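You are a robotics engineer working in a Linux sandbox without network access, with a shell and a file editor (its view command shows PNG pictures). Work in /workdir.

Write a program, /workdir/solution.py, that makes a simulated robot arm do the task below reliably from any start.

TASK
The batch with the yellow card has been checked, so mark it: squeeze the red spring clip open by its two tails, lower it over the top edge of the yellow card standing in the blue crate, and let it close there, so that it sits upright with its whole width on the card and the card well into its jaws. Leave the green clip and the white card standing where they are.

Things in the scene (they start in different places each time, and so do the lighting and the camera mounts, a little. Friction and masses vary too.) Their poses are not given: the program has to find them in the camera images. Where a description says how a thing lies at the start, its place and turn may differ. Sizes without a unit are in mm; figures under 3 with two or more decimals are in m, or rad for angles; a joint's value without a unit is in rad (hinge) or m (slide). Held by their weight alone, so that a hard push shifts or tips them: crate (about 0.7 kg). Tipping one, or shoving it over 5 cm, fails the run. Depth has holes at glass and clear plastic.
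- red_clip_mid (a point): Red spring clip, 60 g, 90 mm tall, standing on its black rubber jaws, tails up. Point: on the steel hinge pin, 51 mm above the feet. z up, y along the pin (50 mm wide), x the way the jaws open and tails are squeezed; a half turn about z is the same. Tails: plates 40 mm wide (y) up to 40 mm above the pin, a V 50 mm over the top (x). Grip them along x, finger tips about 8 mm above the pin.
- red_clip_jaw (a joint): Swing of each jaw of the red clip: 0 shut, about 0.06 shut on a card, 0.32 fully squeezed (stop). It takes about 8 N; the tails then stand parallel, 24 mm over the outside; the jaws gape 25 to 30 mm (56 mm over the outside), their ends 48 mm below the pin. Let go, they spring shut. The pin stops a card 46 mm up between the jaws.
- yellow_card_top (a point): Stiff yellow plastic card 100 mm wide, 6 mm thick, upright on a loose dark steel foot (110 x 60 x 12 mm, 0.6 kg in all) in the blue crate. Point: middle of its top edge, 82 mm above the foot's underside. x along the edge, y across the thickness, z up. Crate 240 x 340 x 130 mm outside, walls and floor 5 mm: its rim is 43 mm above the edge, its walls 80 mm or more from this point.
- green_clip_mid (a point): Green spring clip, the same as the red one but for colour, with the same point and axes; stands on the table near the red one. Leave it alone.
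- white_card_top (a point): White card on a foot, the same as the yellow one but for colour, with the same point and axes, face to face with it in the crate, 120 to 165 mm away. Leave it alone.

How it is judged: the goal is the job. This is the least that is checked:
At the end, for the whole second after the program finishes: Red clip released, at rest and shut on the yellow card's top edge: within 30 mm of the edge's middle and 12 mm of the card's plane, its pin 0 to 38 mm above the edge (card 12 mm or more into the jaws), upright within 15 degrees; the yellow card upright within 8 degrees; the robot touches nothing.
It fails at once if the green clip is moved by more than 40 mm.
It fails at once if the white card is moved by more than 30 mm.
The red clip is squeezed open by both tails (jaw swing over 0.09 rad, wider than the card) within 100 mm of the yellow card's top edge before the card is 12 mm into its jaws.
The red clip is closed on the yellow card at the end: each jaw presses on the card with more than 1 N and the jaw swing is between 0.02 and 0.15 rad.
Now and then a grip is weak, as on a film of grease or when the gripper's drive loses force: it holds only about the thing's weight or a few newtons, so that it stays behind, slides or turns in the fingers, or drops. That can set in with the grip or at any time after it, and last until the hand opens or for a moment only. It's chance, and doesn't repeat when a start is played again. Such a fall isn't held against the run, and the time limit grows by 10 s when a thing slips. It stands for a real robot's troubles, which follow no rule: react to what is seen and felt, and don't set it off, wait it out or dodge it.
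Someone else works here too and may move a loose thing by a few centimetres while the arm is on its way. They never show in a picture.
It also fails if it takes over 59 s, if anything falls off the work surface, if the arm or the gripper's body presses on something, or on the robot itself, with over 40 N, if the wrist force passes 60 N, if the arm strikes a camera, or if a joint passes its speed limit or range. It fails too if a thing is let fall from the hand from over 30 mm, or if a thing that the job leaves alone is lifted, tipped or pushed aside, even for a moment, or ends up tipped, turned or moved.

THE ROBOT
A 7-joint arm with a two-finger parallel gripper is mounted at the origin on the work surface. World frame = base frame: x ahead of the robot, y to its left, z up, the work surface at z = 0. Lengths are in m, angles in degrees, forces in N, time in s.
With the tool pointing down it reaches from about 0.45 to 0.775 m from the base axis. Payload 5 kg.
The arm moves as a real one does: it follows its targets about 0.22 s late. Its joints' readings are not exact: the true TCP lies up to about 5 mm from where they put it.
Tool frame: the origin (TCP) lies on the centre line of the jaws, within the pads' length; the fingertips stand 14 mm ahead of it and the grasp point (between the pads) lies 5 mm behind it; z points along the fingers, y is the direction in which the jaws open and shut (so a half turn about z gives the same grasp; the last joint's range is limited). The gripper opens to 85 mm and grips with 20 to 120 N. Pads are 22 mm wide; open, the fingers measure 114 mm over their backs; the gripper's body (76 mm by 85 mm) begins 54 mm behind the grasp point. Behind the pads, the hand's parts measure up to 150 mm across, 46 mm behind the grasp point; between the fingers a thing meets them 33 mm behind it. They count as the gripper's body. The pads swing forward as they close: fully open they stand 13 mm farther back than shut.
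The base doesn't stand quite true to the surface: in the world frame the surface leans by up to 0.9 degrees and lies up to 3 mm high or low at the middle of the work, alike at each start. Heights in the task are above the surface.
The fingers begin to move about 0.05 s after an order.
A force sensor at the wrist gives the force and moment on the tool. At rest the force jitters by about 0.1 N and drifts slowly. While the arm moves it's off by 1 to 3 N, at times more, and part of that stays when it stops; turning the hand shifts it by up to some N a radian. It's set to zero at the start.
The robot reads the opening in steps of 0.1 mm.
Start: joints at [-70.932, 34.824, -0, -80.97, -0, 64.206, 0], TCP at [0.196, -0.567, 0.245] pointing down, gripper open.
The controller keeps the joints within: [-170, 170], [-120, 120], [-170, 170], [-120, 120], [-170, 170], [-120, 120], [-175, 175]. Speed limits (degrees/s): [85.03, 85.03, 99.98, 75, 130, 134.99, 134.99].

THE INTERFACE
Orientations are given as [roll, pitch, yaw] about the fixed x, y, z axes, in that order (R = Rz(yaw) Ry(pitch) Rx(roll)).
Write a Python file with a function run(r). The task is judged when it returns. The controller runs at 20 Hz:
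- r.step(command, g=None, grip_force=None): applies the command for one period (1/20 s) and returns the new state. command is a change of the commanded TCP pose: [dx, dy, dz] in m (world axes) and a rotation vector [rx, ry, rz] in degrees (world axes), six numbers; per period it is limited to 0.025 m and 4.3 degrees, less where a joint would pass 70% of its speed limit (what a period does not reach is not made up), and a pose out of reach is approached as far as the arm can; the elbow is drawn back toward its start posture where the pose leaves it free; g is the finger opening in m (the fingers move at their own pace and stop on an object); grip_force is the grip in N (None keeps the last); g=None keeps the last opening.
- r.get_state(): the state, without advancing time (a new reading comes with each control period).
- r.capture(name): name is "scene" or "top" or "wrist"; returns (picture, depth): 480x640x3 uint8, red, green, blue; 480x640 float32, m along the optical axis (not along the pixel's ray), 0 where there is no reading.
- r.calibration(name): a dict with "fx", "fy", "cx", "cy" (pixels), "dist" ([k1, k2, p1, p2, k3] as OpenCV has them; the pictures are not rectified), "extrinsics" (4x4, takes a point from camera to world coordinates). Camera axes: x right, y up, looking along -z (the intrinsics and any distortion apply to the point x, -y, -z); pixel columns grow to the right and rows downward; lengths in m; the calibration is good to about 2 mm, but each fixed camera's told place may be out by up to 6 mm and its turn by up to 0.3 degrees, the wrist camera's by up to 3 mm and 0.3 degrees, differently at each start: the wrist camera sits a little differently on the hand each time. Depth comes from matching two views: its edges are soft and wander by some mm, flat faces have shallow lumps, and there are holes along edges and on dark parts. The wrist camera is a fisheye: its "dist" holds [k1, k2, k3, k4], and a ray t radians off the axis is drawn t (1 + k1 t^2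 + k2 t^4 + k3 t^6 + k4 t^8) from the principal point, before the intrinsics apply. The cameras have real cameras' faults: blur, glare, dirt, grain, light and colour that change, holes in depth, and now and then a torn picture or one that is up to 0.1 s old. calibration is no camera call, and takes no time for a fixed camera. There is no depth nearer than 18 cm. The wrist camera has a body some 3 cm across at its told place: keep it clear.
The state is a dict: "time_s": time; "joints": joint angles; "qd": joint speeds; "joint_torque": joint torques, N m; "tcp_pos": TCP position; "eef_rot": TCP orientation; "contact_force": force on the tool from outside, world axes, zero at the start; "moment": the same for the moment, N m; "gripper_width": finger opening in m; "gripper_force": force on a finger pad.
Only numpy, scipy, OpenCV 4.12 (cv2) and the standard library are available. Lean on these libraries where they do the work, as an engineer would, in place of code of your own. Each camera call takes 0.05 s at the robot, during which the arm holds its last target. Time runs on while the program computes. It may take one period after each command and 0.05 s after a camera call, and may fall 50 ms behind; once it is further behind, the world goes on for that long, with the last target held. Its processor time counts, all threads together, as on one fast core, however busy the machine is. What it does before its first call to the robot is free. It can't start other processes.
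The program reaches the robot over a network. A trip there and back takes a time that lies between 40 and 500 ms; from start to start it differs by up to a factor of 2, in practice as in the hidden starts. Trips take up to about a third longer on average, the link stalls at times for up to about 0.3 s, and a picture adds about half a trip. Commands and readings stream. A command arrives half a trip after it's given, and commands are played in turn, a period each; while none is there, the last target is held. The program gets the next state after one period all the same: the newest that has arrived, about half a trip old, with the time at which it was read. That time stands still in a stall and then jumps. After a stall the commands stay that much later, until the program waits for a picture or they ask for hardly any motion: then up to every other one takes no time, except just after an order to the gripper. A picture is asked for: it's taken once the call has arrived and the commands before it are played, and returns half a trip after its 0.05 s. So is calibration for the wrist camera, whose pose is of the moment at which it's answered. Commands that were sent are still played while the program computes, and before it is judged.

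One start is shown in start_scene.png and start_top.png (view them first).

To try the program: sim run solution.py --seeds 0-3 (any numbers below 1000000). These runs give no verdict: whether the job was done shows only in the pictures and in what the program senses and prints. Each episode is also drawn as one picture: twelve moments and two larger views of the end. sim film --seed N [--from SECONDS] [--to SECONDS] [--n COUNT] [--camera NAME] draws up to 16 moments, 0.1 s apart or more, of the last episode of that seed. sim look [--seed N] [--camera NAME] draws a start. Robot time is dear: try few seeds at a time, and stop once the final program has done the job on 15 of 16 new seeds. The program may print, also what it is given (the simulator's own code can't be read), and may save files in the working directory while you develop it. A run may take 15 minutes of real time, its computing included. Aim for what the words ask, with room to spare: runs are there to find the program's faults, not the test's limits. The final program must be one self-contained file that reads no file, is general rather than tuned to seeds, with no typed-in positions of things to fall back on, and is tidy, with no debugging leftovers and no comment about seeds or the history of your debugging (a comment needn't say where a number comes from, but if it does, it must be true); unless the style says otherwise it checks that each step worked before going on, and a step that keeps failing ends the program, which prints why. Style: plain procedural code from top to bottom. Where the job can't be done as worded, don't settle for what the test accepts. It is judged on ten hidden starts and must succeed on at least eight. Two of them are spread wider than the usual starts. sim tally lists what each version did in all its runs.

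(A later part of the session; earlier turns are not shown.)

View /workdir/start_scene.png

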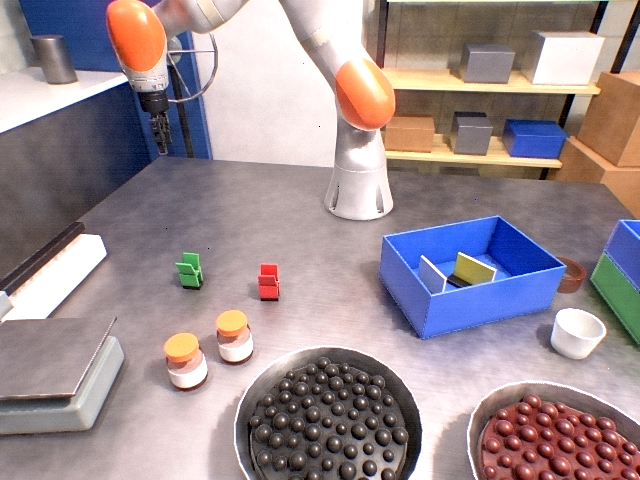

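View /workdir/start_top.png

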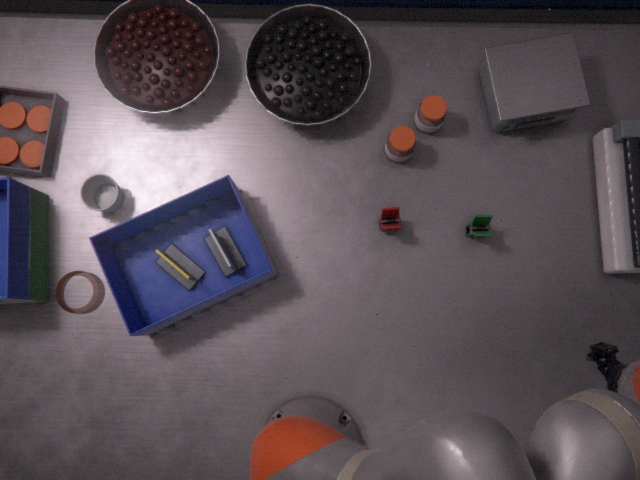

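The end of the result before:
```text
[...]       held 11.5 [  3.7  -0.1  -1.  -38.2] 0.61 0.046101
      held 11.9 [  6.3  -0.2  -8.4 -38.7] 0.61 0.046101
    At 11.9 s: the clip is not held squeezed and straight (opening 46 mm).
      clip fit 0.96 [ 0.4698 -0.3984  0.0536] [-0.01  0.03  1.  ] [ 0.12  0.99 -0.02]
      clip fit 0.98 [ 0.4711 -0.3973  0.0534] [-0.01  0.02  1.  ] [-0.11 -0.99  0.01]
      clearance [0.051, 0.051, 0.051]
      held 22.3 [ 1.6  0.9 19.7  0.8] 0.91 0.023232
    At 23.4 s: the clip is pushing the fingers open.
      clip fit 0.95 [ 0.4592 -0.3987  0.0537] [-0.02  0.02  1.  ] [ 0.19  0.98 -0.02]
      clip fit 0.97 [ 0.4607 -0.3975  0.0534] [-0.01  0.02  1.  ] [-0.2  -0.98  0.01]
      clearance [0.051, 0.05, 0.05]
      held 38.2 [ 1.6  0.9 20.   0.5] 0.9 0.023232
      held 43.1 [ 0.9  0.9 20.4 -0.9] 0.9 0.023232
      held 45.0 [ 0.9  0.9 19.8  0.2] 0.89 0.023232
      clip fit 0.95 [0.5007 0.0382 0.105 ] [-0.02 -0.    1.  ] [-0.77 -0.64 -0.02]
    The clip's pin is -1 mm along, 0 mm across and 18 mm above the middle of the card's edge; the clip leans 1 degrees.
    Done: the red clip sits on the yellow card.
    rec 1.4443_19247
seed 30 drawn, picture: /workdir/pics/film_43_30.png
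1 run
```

```bash
cd /workdir; grep -v '#DBG' src.py > solution.py; awk 'length>120{print FILENAME": "FNR": "length}' solution.py; python3 -m pyflakes solution.py 2>&1 | head; wc -l solution.py; sed -n '/^# -* finding things/,$p' solution.py
```

```text
solution.py: 355: 122
solution.py: 600: 122
solution.py: 902: 124
925 solution.py
# ---------------------------------------------------------------- finding things

def red_purity(view, patch):
    """About 0.5 for the clip's red, near or below 0 for orange and brown."""
    red, green, blue = np.median(view["picture"][patch], axis=0)
    return (red - green - 2 * max(green - blue, 0)) / (red + 10)


def spot_clip(views):
    """Rough place of the red clip: the purest red patch of about its size in any of the views, or None."""
    best, place = 0.2, None
    for view in views:
        gap, least = (11, 300) if view["camera"]["name"] == "wrist" else (5, 50)
        for patch, points in patches(view, morph(coloured(view, -30, 30, 70), cv2.MORPH_OPEN, 3), gap, least):
            size = np.ptp(np.percentile(points, (15, 85), axis=0), axis=0).max()
            if 0.015 < size < 0.09 and np.percentile(points[:, 2], 85) > 0.02 and red_purity(view, patch) > best:
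                best, place = red_purity(view, patch), np.median(points, axis=0)
    return place


def spot_card(views):
    """Rough pose of the yellow card's top edge: the strongest yellow patch amid blue in the first view with one."""
    for saturation, view in itertools.product((60, 30), views):
        blue = coloured(view, -160, -100, 70)
        yellow = coloured(view, 30, 80, saturation) & (view["value"] > 40)
        found = [(np.sum(view["saturation"][patch] - float(saturation)), points)
                 for patch, points in patches(view, yellow, 5, 40)
                 if blue[morph(patch, cv2.MORPH_DILATE, 35)].mean() > 0.15]
        if found:
            card = line_through(max(found, key=lambda item: item[0])[1])
            card[2, 3] = CARD_HEIGHT
            return card
    return None


def seen_through(view, pose):
    """Share of the clip, were it at this pose, behind which the wrist camera sees something."""
    local = apply(np.linalg.inv(view["pose"]) @ pose, CLIP_POINTS[::7])
    columns, rows = np.clip(wrist_pixels(view["camera"], local).round(), 0, (639, 479)).astype(int).T
    depth = view["depth"][rows, columns]
    return np.sum(depth > 0.008 - local[:, 2]) / max(np.sum(depth > 0), 1)


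def align_clip(view, points, pose, rounds=8):
    """Iterative closest points on the faces turned to the camera: (pose, score of at most 1)."""
    eye = view["pose"][:3, 3]
    facing = np.sum((apply(np.linalg.inv(pose), eye) - CLIP_POINTS) * CLIP_NORMALS, axis=1) > 0
    model, normals = CLIP_POINTS[facing], CLIP_NORMALS[facing]
    tree = cKDTree(model)
    for reach in np.geomspace(0.012, 0.003, rounds):
        local = apply(np.linalg.inv(pose), points)
        distance, nearest = tree.query(local)
        gap = local - model[nearest]
        direction = np.where(distance[:, None] > 0.002, gap / np.maximum(distance, 1e-6)[:, None], normals[nearest])
        weight = 1 / (1 + (distance / reach) ** 2)
        jacobian = np.c_[np.cross(local, direction) / 0.03, direction] * weight[:, None]
        error = np.sum(gap * direction, axis=1) * weight
        step = np.linalg.solve(jacobian.T @ jacobian + 0.2 * np.eye(6), jacobian.T @ error)
        pose = pose @ transform(Rot.from_rotvec(step[:3] / 0.03).as_matrix(), step[3:])
    return pose, np.mean(distance < 0.002) - seen_through(view, pose)


def fit_clip(view, points):
    """The clip's pose, standing or lying, that suits the points best, and its score."""
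    points = points[np.linspace(0, len(points) - 1, 700).astype(int)]
    x, y, z = np.median(points, axis=0)
    standing = [transform(turn("z", yaw), (x, y, np.percentile(points[:, 2], 97) - 0.038)) for yaw in range(0, 180, 30)]
    lying = [transform(turn(axis + "z", (90, yaw)), (x, y, z - 0.016)) for axis in "xy" for yaw in range(0, 360, 30)]
    best = (None, -np.inf)
    for starts in (standing, lying):
        rough = sorted((align_clip(view, points[::6], start) for start in starts), key=lambda fit: -fit[1])
        fits = [align_clip(view, points, align_clip(view, points[::3], pose)[0]) for pose, _ in rough[:3]]
        best = max([best] + fits, key=lambda fit: fit[1])
        if best[1] > 0.85:
            break
    return best


def measure_clip(view, near):
    """Pose of the loose red clip from a wrist view, or None. The second, narrower red parts it from orange things."""
    for highest_hue in (14, 5):
        red = morph(coloured(view, -40, highest_hue, 45), cv2.MORPH_ERODE, 3)
        all_red = world_points(view, red)
        close = [(red_purity(view, patch) * len(points), np.median(points, axis=0))
                 for patch, points in patches(view, red, 19, 300)
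                 if np.linalg.norm(np.median(points[:, :2], axis=0) - near[:2]) < 0.12]
        for _, centre in sorted(close, key=lambda item: -item[0])[:2]:
            pose, score = fit_clip(view, all_red[np.linalg.norm(all_red - centre, axis=1) < 0.07])
            if score > 0.6:
                return pose
    return None


def measure_card(view, expected):
    """Pose of the yellow card's top edge from a wrist view, or None. Only the end toward the camera need show.

    Edges are found by their height, since a lit edge can lose its colour; colour and nearness choose among them.
    """
    usable = ~coloured(view, -160, 14, 90) & (view["depth"] > 0)
    usable[:, :120] = usable[:, 520:] = False
    points = world_points(view, usable)
    level = np.zeros_like(usable)
    level[usable] = ((abs(points[:, 2] - expected[2, 3]) < 0.010)
                     & (np.linalg.norm(points[:, :2] - expected[:2, 3], axis=1) < 0.22))
    best, card = -np.inf, None
    for patch, points in patches(view, level, 5, 100):
        edge = points[abs(points[:, 2] - np.percentile(points[:, 2], 80)) < 0.0025]
        if len(edge) < 60:
            continue
        pose = line_through(edge)
        if pose[:3, 0] @ view["pose"][:3, 1] < 0:
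            pose = pose @ transform(turn("z", 180), 0)
        along, across, _ = apply(np.linalg.inv(pose), edge).T
        far_end, near_end = np.percentile(along, (0.5, 99.5))
        if not 0.015 < near_end - far_end < 0.115 or np.mean(abs(across) < 0.005) < 0.8:
            continue
        pose = pose @ transform(np.eye(3), (near_end - CARD_HALF_WIDTH + 0.001, 0, 0))
        red, green, blue = view["picture"][patch].mean(axis=0)
        yellowness = (min(red, green) - blue) / (red + 10)
        distance = np.linalg.norm(pose[:2, 3] - expected[:2, 3])
        if (yellowness > 0.25 or yellowness > -0.05 and distance < 0.06) and yellowness - 2 * distance > best:
            best, card = yellowness - 2 * distance, pose
    return card


def held_pose(along, across, down, pitch):
    """The squeezed clip in the tool frame: its pin lies along tool x and may pitch between the pads."""
    return transform(turn("y", pitch) @ [[0, 1, 0], [1, 0, 0], [0, 0, -1]], (along, across, down))


def measure_grip(view, guess):
    """Match the squeezed clip's red outline to a wrist view: (arguments of held_pose, correlation)."""
    camera, corner, half_size = view["camera"], np.array([200, 120]), (120, 180)
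    red, green, _ = cv2.split(view["picture"][120:480, 200:440].astype(np.float32))
    seen = np.clip(cv2.resize((red - green) / (red + green + 20), half_size, interpolation=cv2.INTER_AREA), 0.03, 0.2)
    seen = (seen - seen.mean()) / (np.linalg.norm(seen - seen.mean()) + 1e-6)
    parts = clip_slabs(SQUEEZED_RAD)
    corners = np.vstack([part for part, _ in parts])
    fingers = np.array(list(itertools.product((-11, 11), (12, 30), (-40, 13)))) / 1000
    fingers = np.vstack([fingers, fingers * (1, -1, 1)])
    shades = [255 * is_red for _, is_red in parts] + [0, 0]
    splits = np.cumsum([len(part) for part, _ in parts] + [8])
    order = [*range(8), -2, -1, *range(8, 12)]  # the fingers hide the jaws but not the tails
    from_tool = np.linalg.inv(camera["mount"])
    unit = np.array([0.004, 0.002, 0.006, 5.0])

    def mismatch(scaled):
        along, across, down, pitch = scaled * unit
        points = np.vstack([apply(held_pose(along, across, down, pitch + PITCH_BIAS), corners), fingers + (0, across, 0)])
        pixels = (wrist_pixels(camera, apply(from_tool, points)) - corner) * 16
        shapes = np.split(pixels.round().astype(np.int32), splits)
        drawn = np.zeros(red.shape, np.uint8)
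        for i in order:
            cv2.fillConvexPoly(drawn, cv2.convexHull(shapes[i]), shades[i], cv2.LINE_8, 4)
        drawn = cv2.resize(drawn, half_size, interpolation=cv2.INTER_AREA).astype(np.float32)
        drawn -= drawn.mean()
        return -float((drawn * seen).sum() / (np.linalg.norm(drawn) + 1e-6))

    def refine(start):
        for spread in (1.0, -0.5):
            simplex = start + spread * np.vstack([np.zeros(4), np.eye(4)])
            fit = minimize(mismatch, start, method="Nelder-Mead",
                           options=dict(initial_simplex=simplex, xatol=0.05, fatol=5e-4, maxfev=150))
            start = fit.x
        return fit

    best = refine(guess / unit)
    if best.fun > -0.75:
        grid = itertools.product((-0.012, 0, 0.012), (0,), (0.02, 0.033, 0.046), range(-36, 37, 9))
        best = min(best, refine(min((np.array(start) / unit for start in grid), key=mismatch)), key=lambda fit: fit.fun)
    return best.x * unit, -best.fun


# ---------------------------------------------------------------- free space

def cells(points):
    index = np.clip(((points[:, :2] - MAP_CORNER) / MAP_CELL).astype(int), 0, np.array(MAP_SHAPE) - 1)
    return index[:, 0], index[:, 1]


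def height_map(view):
    """Height of what a view shows, leaving out red things and soft depth edges; -1 where it shows nothing."""
    depth, kernel = view["depth"], np.ones((3, 3), np.uint8)
    keep = depth > 0
    keep[::2, ::2] = keep[1::2, 1::2] = False
    if view["camera"]["name"] == "wrist":
        step = cv2.dilate(depth, kernel) - cv2.erode(np.where(depth > 0, depth, np.inf), kernel)
        red = morph(morph(coloured(view, -40, 14, 45), cv2.MORPH_OPEN, 3), cv2.MORPH_DILATE, 25)
        keep &= (step < 0.008) & ~red
        keep[1::2] = False
    points = world_points(view, keep)
    crate_wall = coloured(view, -160, -100, 120)[keep] & (points[:, 2] > 0.05)
    points[crate_wall, 2] = np.maximum(points[crate_wall, 2], RIM_HEIGHT)
    points = points[points[:, 2] < 0.3]
    heights = np.full(MAP_SHAPE, -1, np.float32)
    np.maximum.at(heights, cells(points), points[:, 2].astype(np.float32))
    return heights


def erase(heights, place, radius):
    row, column = (int(index[0]) for index in cells(place[None]))
    cv2.circle(heights, (column, row), int(radius / MAP_CELL), 0, -1)


def grown(heights, margin):
    size = 2 * round(margin / MAP_CELL) + 1
    return cv2.dilate(heights, cv2.getStructuringElement(cv2.MORPH_ELLIPSE, (size, size)))


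def hand_is_clear(heights, pose):
    """Whether the hand can come straight down to a pose."""
    points = apply(pose, HAND_POINTS)
    return np.all(points[:, 2] > heights[cells(points)])


def joints_for(pose):
    """Joints 1, 2, 4, 5, 6 and 7 that give a pose with joint 3 at zero."""
    upper_arm, forearm = 0.42, 0.40
    wrist = pose[:3, 3] - TOOL_LENGTH * pose[:3, 2] - (0, 0, SHOULDER_HEIGHT)
    span = min(np.linalg.norm(wrist), upper_arm + forearm - 1e-6)
    slope = np.degrees(np.arctan2(np.hypot(*wrist[:2]), wrist[2]))
    at_shoulder, at_wrist = (np.degrees(np.arccos((span ** 2 + a ** 2 - b ** 2) / (2 * span * a)))
                             for a, b in ((upper_arm, forearm), (forearm, upper_arm)))
    hand = turn("yz", (slope + at_wrist, heading(wrist))).T @ pose[:3, :3] @ turn("z", 180)
    return np.array([heading(wrist), slope - at_shoulder, -at_shoulder - at_wrist,
                     *Rot.from_matrix(hand).as_euler("ZYZ", degrees=True)])


def within_reach(pose):
    """Whether the arm can hold a pose with its joints well within range and its elbow and wrist not straight."""
    _, _, elbow, fifth, sixth, seventh = joints_for(pose)
    return -117.5 < elbow < -25 and abs(fifth) < 130 and 18 < sixth < 112 and abs(seventh) < 165


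# ---------------------------------------------------------------- motion
# A waypoint is (x, y, z, yaw, tilt); the tilt turns the hand about the line on which the fingers close.

def waypoint(place, height, yaw, tilt=0.0):
    return np.array([place[0], place[1], height, heading(place) + wrapped(yaw - heading(place)), tilt])


def at_height(point, height):
    return np.array([*point[:2], height, *point[3:]])


def pose_of(point):
    """The hand's pose at a waypoint. Close to the base the wrist leans outward, to keep the elbow off its limit."""
    radius = np.hypot(*point[:2])
    too_close = max(0.43 - np.hypot(radius, point[2] + TOOL_LENGTH - SHOULDER_HEIGHT), 0)
    lean = Rot.from_rotvec(np.array([-point[1], point[0], 0]) / radius * too_close / TOOL_LENGTH).as_matrix()
    return transform(lean @ turn("yxz", (point[4], 180, point[3])), point[:3])


def handy_yaw(place, yaw, present=None):
    """Of a yaw and its half turn, the one nearer the present yaw or, failing that, the last joint's middle."""
    if present is not None:
        kept = present + wrapped(yaw - present, 180)
        if abs(wrapped(kept - heading(place))) < 110:
            return kept
    return heading(place) + wrapped(yaw - heading(place), 180)


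def path(start, goal, shares):
    """Waypoints on an arc about the base."""
    first, last = (np.array([np.hypot(*point[:2]), np.radians(heading(point)), *point[2:]]) for point in (start, goal))
    radius, angle, *rest = (first + np.outer(shares, last - first)).T
    return np.column_stack([radius * np.cos(angle), radius * np.sin(angle), *rest])


def adopt_measured_pose(arm, state):
    arm["pose"] = pose = measured_pose(state)
    tilt = np.degrees(np.arctan2(pose[2, 0], -pose[2, 2]))
    arm["point"] = waypoint(pose[:3, 3], pose[2, 3], heading(pose[:3, 1]) + 90, tilt)


def command(r, arm, point, opening=None):
    """Send one period's step to a waypoint."""
    pose = pose_of(point)
    spin = Rot.from_matrix(pose[:3, :3] @ arm["pose"][:3, :3].T).as_rotvec(degrees=True)
    state = r.step([*(pose[:3, 3] - arm["pose"][:3, 3]), *spin], opening, GRIP_FORCE)
    arm.update(point=np.array(point), pose=pose)
    return state


def settle(r, arm):
    """Wait for the hand to come to rest, and say whether it did so on its target."""
    def same(one, other):
        change = np.linalg.inv(one) @ other
        return np.linalg.norm(change[:3, 3]) < 0.0008 and Rot.from_matrix(change[:3, :3]).magnitude() < 0.005

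    resting = r.get_state()
    for _ in range(80):
        state = command(r, arm, arm["point"])
        if same(arm["pose"], measured_pose(state)):
            return True
        if not same(measured_pose(resting), measured_pose(state)):
            resting = state
        if state["time_s"] - resting["time_s"] > 0.9:
            break
    adopt_measured_pose(arm, state)
    return False


def eased(count):
    shares = np.linspace(0, 1, count + 1)
< truncated lines 310-409 >
...    move(r, arm, waypoint(near, CARRY_HEIGHT, heading(near)))
            elif misses > 1:
                break
            continue
        close_up = np.maximum(close_up, height_map(view))
        site["clip_near"] = near = clip[:3, 3]
        if lean_of(clip) < 20:
            present_yaw = handy_yaw(near, heading(clip[:3, 1]), present_yaw)
            above = waypoint(near, max(near[2] + 0.096, 0.15), present_yaw)
            done = np.linalg.norm(above[:3] - arm["point"][:3]) < 0.008 and abs(above[3] - arm["point"][3]) < 8
        else:
            above = waypoint(near, LOOK_HEIGHT, heading(near))
            done = np.linalg.norm(above[:2] - arm["point"][:2]) < 0.035
        if done:
            return clip, view, close_up
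        move(r, arm, above)
    site["clip_near"] = None
    raise StepFailed("the wrist camera gives no steady fit of the red clip")


def find_clip(r, arm, site):
    """Go to where the clip was last known to be, or ask the fixed cameras, and measure it there."""
    if site["clip_near"] is None:
        rise(r, arm, CARRY_HEIGHT, stop=False)
        move(r, arm, site["home"])
        site["clip_near"] = spot_from_afar(r, site["fixed"], spot_clip, "red clip")
    near = site["clip_near"]
    if not site["hand_over_clip"]:
        rise(r, arm, LOOK_HEIGHT, stop=False)
        move(r, arm, waypoint(near, LOOK_HEIGHT, heading(near)))
    site["hand_over_clip"] = False
    clip, view, close_up = inspect_clip(r, arm, site, near)
    if site["table"] is None:
        site["table"] = clip[2, 3] - PIN_HEIGHT
        for place in (near, clip[:3, 3]):
            erase(site["heights"], place, 0.05)
    site["heights"] = np.where(close_up > -1, close_up, site["heights"])
    return clip, view


# ---------------------------------------------------------------- standing the clip up

def standing_tilt(held):
    """The hand's tilt at which a clip held at this pose stands, or leans so little that it rights itself; or None."""
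    tilt = np.degrees(np.arctan2(held[0, 2], -held[2, 2]))
    return np.clip(tilt, -78, 78) if abs(tilt) < 86 else None


def plan_set_down(site, start, held, tilt, turns):
    """The nearest waypoint with this tilt that has the held clip just above a free part of the table, or None.

    turns are the yaws to try, counted from the direction in which the arm reaches.
    """
    for_clip, for_hand = grown(site["heights"], 0.08), grown(site["heights"], 0.016)
    places = np.mgrid[0.3:0.7:0.04, -0.56:0.3:0.04].reshape(2, -1).T
    radii = np.linalg.norm(places, axis=1)
    places = places[(radii > 0.47) & (radii < 0.69) & (for_clip[cells(places)] < site["table"] + 0.022)]
    places = places[np.argsort(np.linalg.norm(places - start[:2], axis=1))]
    lowest = apply(transform(turn("yx", (tilt, 180)), 0) @ held, CLIP_POINTS)[:, 2].min()
    for place in places:
        for yaw in sorted(heading(place) + np.array(turns), key=lambda yaw: abs(yaw - start[3])):
            point = waypoint(place, site["table"] + 0.006 - lowest, yaw, tilt)
            point[:2] -= (pose_of(point)[:3, :3] @ held[:3, 3])[:2]
            if not within_reach(pose_of(point)) or not hand_is_clear(for_hand, pose_of(point)):
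                continue
            way = path(at_height(start, CARRY_HEIGHT), at_height(point, CARRY_HEIGHT), np.linspace(0, 1, 9))
            if all(within_reach(pose_of(via)) and hand_is_clear(for_hand, pose_of(via)) for via in way):
                return point
    return None


def set_down(r, arm, site, point):
    """Carry the held clip to a set-down waypoint and leave it standing there."""
    if r.get_state()["gripper_width"] < 0.04:
        point = at_height(point, point[2] + 0.004)
    pin = apply(pose_of(point), arm["held"][:3, 3])
    if np.linalg.norm(point[:3] - arm["point"][:3]) > 0.05 or np.abs(point - arm["point"])[3:].max() > 20:
        rise(r, arm, CARRY_HEIGHT, stop=False)
        move(r, arm, at_height(point, CARRY_HEIGHT))
        move(r, arm, at_height(point, point[2] + 0.02), speed=0.25)
    else:
        move(r, arm, at_height(point, max(point[2], arm["point"][2]) + 0.01), speed=0.1, stop=False)
    move(r, arm, point, speed=0.05)
    let_go(r, arm)
    site["clip_near"] = pin
    if abs(point[4]) > 20:
        rise(r, arm, CARRY_HEIGHT, stop=False)


def free_grasps(site, clip):
    """(waypoint, clip in the hand) of the grips that the hand has room for, those that need the least tilt first."""
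    heights, grasps = grown(site["heights"], 0.004), []
    spots = [(1, 0.0), (1, -0.012), (1, 0.025), (1, -0.03), (0, 0.024), (0, -0.025)]  # axis closed along, z on the clip
    for (rank, (axis, z)), side, tilt in itertools.product(enumerate(spots), (90, -90), range(-45, 46, 15)):
        if abs(clip[2, axis]) > 0.42:
            continue
        place = apply(clip, np.array([0, 0, z]))
        point = waypoint(place, place[2], heading(clip[:3, axis]) + side, tilt)
        point[:3] -= 0.006 * pose_of(point)[:3, 2]
        held = np.linalg.inv(pose_of(point)) @ clip
        x, _, ahead = apply(held, CLIP_POINTS).T
        meets_palm = np.any((ahead < -0.039) & (abs(x) < 0.024) | (ahead < -0.056) & (abs(x) < 0.042))
        for skew in () if meets_palm else (0, -18, 18):  # closing pads turn the light clip square to them
            skewed = point + (0, 0, 0, skew, 0)
            if hand_is_clear(heights, pose_of(skewed)) and within_reach(pose_of(skewed)):
                most_tilt = max(abs(tilt), np.degrees(np.arccos(-held[2, 2])))
                grasps.append((most_tilt + 4 * rank + abs(skew) + 0.1 * abs(point[3] - heading(point)), skewed, held))
                break
    return [grasp[1:] for grasp in sorted(grasps, key=lambda grasp: grasp[0])]


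def plan_rescue(site, clip):
    """(grasp, clip in the hand, set-down) that stand the clip up or, failing that, lay it where there is more room."""
    grasps = free_grasps(site, clip)
    plans = [(grasp, held, standing_tilt(held), ANY_TURN)
             for grasp, held in grasps if standing_tilt(held) is not None][:4]
    plans += [(grasp, held, grasp[4], (-80, 80)) for grasp, held in grasps[:3]]
    for grasp, held, tilt, turns in plans:
        goal = plan_set_down(site, grasp, held, tilt, turns)
        if goal is not None:
            return grasp, held, goal
    raise CannotGoOn("the red clip lies where the hand has no room to take it")


def rescue_clip(r, arm, site, clip):
    """Pick the clip up as it lies and put it on a free part of the table."""
    grasp, held, goal = plan_rescue(site, clip)
    rise(r, arm, LOOK_HEIGHT, stop=False)
    move(r, arm, at_height(grasp, LOOK_HEIGHT))
    move(r, arm, at_height(grasp, grasp[2] + 0.04), speed=0.2, stop=False)
    move(r, arm, grasp, speed=0.08)
    arm["last_held_at"] = grasp[:3]
    if squeeze(r, arm) < 0.015:
        raise StepFailed("the fingers closed on nothing")
    arm["held"] = held
    set_down(r, arm, site, goal)


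# ---------------------------------------------------------------- marking the card

def check_grip(r, arm, site, guess):
    """A wrist view and the squeezed clip's place in the hand (arguments of held_pose)."""
    for _ in range(3):
        view = take_view(r, site["wrist"])
        width = r.get_state()["gripper_width"]
        if width < 0.012:
            arm["held"] = None
            raise StepFailed("the clip is not in the hand")
        grip, match = measure_grip(view, guess)
        if width < 0.028 and match > 0.55:
            arm["held"] = held_pose(*grip)
            if abs(grip[3]) < 30:
                return view, grip
    raise StepFailed(f"the clip is not held squeezed and straight (opening {1000 * width:.0f} mm)")


def tail_grasp(arm, clip):
    """The waypoint that puts the pads on the tails of a standing clip."""
    yaw = handy_yaw(clip[:3, 3], heading(clip[:3, 1]), arm["point"][3])
    up = turn("z", -yaw) @ clip[:3, 2]
    tilt = np.degrees(np.arctan2(-up[0], up[2]))
    place = apply(clip, np.array([0, 0, 0.014]))
    return waypoint(place, place[2], yaw, tilt if abs(tilt) > 5 else 0)


def pick_clip(r, arm, site, grasp):
    """Squeeze the clip open by its tails and lift it just clear. Returns its place in the hand."""
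    move(r, arm, at_height(grasp, arm["point"][2]), stop=False)
    move(r, arm, grasp, speed=0.09)
    squeeze(r, arm)
    arm.update(held=held_pose(*GOOD_GRIP), last_held_at=grasp[:3])
    settle(r, arm)
    _, grip = check_grip(r, arm, site, GOOD_GRIP)
    if grip[2] > GOOD_GRIP[2] + 0.011 or abs(grip[3]) > 10:
        raise StepFailed("the clip slid in the fingers as it was lifted")
    return grip


def over_card(card, grip, pin_height):
    """The waypoint that puts the held clip upright with its pin at a height above the middle of the edge."""
    point = waypoint(card[:3, 3], card[2, 3] + pin_height, heading(card[:3, 0]), -grip[3] if abs(grip[3]) > 4 else 0)
    point[:3] -= pose_of(point)[:3, :3] @ grip[:3]
    return point


def carry_to_card(r, arm, site, grip):
    """Bring the open jaws just above the card's edge and line them up on it. Returns the grip as last seen."""
    place = site["card"][:3, 3]
    yaw = handy_yaw(place, heading(site["card"][:3, 0]))
    rise(r, arm, CARRY_HEIGHT, speed=0.25, stop=False)
    move(r, arm, waypoint(place - turn("z", yaw) @ (0.02, 0, 0), CARRY_HEIGHT, yaw))
    for _ in range(6):
        view, grip = check_grip(r, arm, site, grip)
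        card = measure_card(view, site["card"])
        if card is None:
            backed_off = arm["point"][:3] - arm["pose"][:3, 0] * 0.02
            rise(r, arm, CARRY_HEIGHT, stop=False)
            move(r, arm, waypoint(backed_off, CARRY_HEIGHT, arm["point"][3]))
            continue
        site["card"] = card
        ready = over_card(card, grip, 0.078)
        off = ready - arm["point"]
        along, across, up = card[:3, :3].T @ off[:3]
        if abs(along) < 0.008 and abs(across) < 0.003 and abs(up) < 0.008 and np.abs(off[3:]).max() < 5:
            return grip
        if np.hypot(along, across) > 0.035:
            move(r, arm, at_height(ready, max(ready[2], arm["point"][2])), speed=0.2, stop=False)
        move(r, arm, ready, speed=0.12)
    raise StepFailed("the jaws could not be lined up with the yellow card")


def clip_on(r, arm, site, grip):
    """Lower the open jaws over the edge, let them close, and lift the hand off."""
    card = site["card"]
    move(r, arm, over_card(card, grip, PIN_ABOVE_EDGE), speed=0.06, force_limit=7)
    now, match = measure_grip(take_view(r, site["wrist"]), grip)
    if match > 0.7 and abs(now[3] - grip[3]) > 6:
        move(r, arm, over_card(card, now, PIN_ABOVE_EDGE), speed=0.05)
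    let_go(r, arm)
    site.update(clip_near=card[:3, 3], hand_over_clip=True)
    move(r, arm, at_height(arm["point"], arm["point"][2] + 0.04), speed=0.1, stop=False)
    move(r, arm, waypoint(card[:3, 3], card[2, 3] + PIN_ABOVE_EDGE + 0.099, arm["point"][3]), speed=0.15)


def card_is_marked(site, clip, view):
    if np.linalg.norm(clip[:3, 3] - site["card"][:3, 3]) > 0.09:
        return False
    card = measure_card(view, site["card"])
    if card is None or np.linalg.norm(card[:3, 3] - site["card"][:3, 3]) > 0.06:
        card = site["card"]
    along, across, up = apply(np.linalg.inv(card), clip[:3, 3])
    print(f"The clip's pin is {1000 * along:.0f} mm along, {1000 * across:.0f} mm across and {1000 * up:.0f} mm "
          f"above the middle of the card's edge; the clip leans {lean_of(clip):.0f} degrees.")
    return abs(along) < 0.022 and abs(across) < 0.008 and 0 < up < 0.031 and lean_of(clip) < 11


def put_back(r, arm, site):
    """Stand the held clip on the table: where it is, if it is upright just above the table, else on a free place."""
    clip = arm["pose"] @ arm["held"]
    if lean_of(clip) < 10 and clip[2, 3] < site["table"] + PIN_HEIGHT + 0.015:
        let_go(r, arm)
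        site["clip_near"] = clip[:3, 3]
        return
    tilt = standing_tilt(arm["held"])
    goal = plan_set_down(site, arm["point"], arm["held"], arm["point"][4] if tilt is None else tilt, ANY_TURN)
    if goal is None:
        raise CannotGoOn("there is no free place to put the clip down")
    set_down(r, arm, site, goal)


def free_the_hand(r, arm, site):
    """After a failed step, end with open, empty fingers and the best guess of where the clip is."""
    settle(r, arm)
    if arm["held"] is not None and r.get_state()["gripper_width"] > 0.012:
        put_back(r, arm, site)
    elif arm["last_held_at"] is not None:
        site["clip_near"] = arm["last_held_at"]
    arm.update(held=None, last_held_at=None)
    site["hand_over_clip"] = False
    rise(r, arm, LOOK_HEIGHT, stop=False)
    command(r, arm, arm["point"], OPEN)


def survey(r, arm):
    """What the fixed cameras show of the work site."""
    wrist, *fixed = (open_camera(r, name) for name in ("wrist", "top", "scene"))
    views = [take_view(r, camera) for camera in fixed]
    clip_near, card, heights = spot_clip(views), spot_card(views), height_map(views[0])
    if clip_near is None:
        clip_near = spot_from_afar(r, fixed, spot_clip, "red clip")
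    if card is None:
        card = spot_from_afar(r, fixed, spot_card, "yellow card")
    heights[heights < 0.03] = 0  # from afar, lower things are lost in the noise
    erase(heights, arm["point"], 0.13)
    return dict(wrist=wrist, fixed=fixed, home=arm["point"], clip_near=clip_near, card=card, heights=heights,
                table=None, hand_over_clip=False)


def mark_card(r, arm):
    site = survey(r, arm)
    failed = False
    for _ in range(ATTEMPTS):
        try:
            if failed:
                free_the_hand(r, arm, site)
                failed = False
            clip, view = find_clip(r, arm, site)
            if card_is_marked(site, clip, view):
                print("Done: the red clip sits on the yellow card.")
                return
            grasp = tail_grasp(arm, clip)
            if lean_of(clip) > 20 or not within_reach(pose_of(grasp)) or not hand_is_clear(site["heights"], pose_of(grasp)):
                print("The red clip cannot be taken by its tails as it lies; moving it to a free place.")
                rescue_clip(r, arm, site, clip)
                continue
            grip = pick_clip(r, arm, site, grasp)
            grip = carry_to_card(r, arm, site, grip)
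            clip_on(r, arm, site, grip)
            if r.get_state()["time_s"] > LAST_CHECK_TIME:
                print("The clip was let go on the card; no time is left to check it.")
                return
        except StepFailed as why:
            print(f"At {r.get_state()['time_s']:.1f} s: {why}.")
            failed = True
    raise CannotGoOn(f"the card is not marked after {ATTEMPTS} attempts")


def run(r):
    arm = dict(held=None, last_held_at=None)  # held: the clip's pose in the tool frame
    adopt_measured_pose(arm, r.get_state())
    command(r, arm, arm["point"], OPEN)
    try:
        mark_card(r, arm)
    except CannotGoOn as why:
        print(f"Stopped: {why}.")
```

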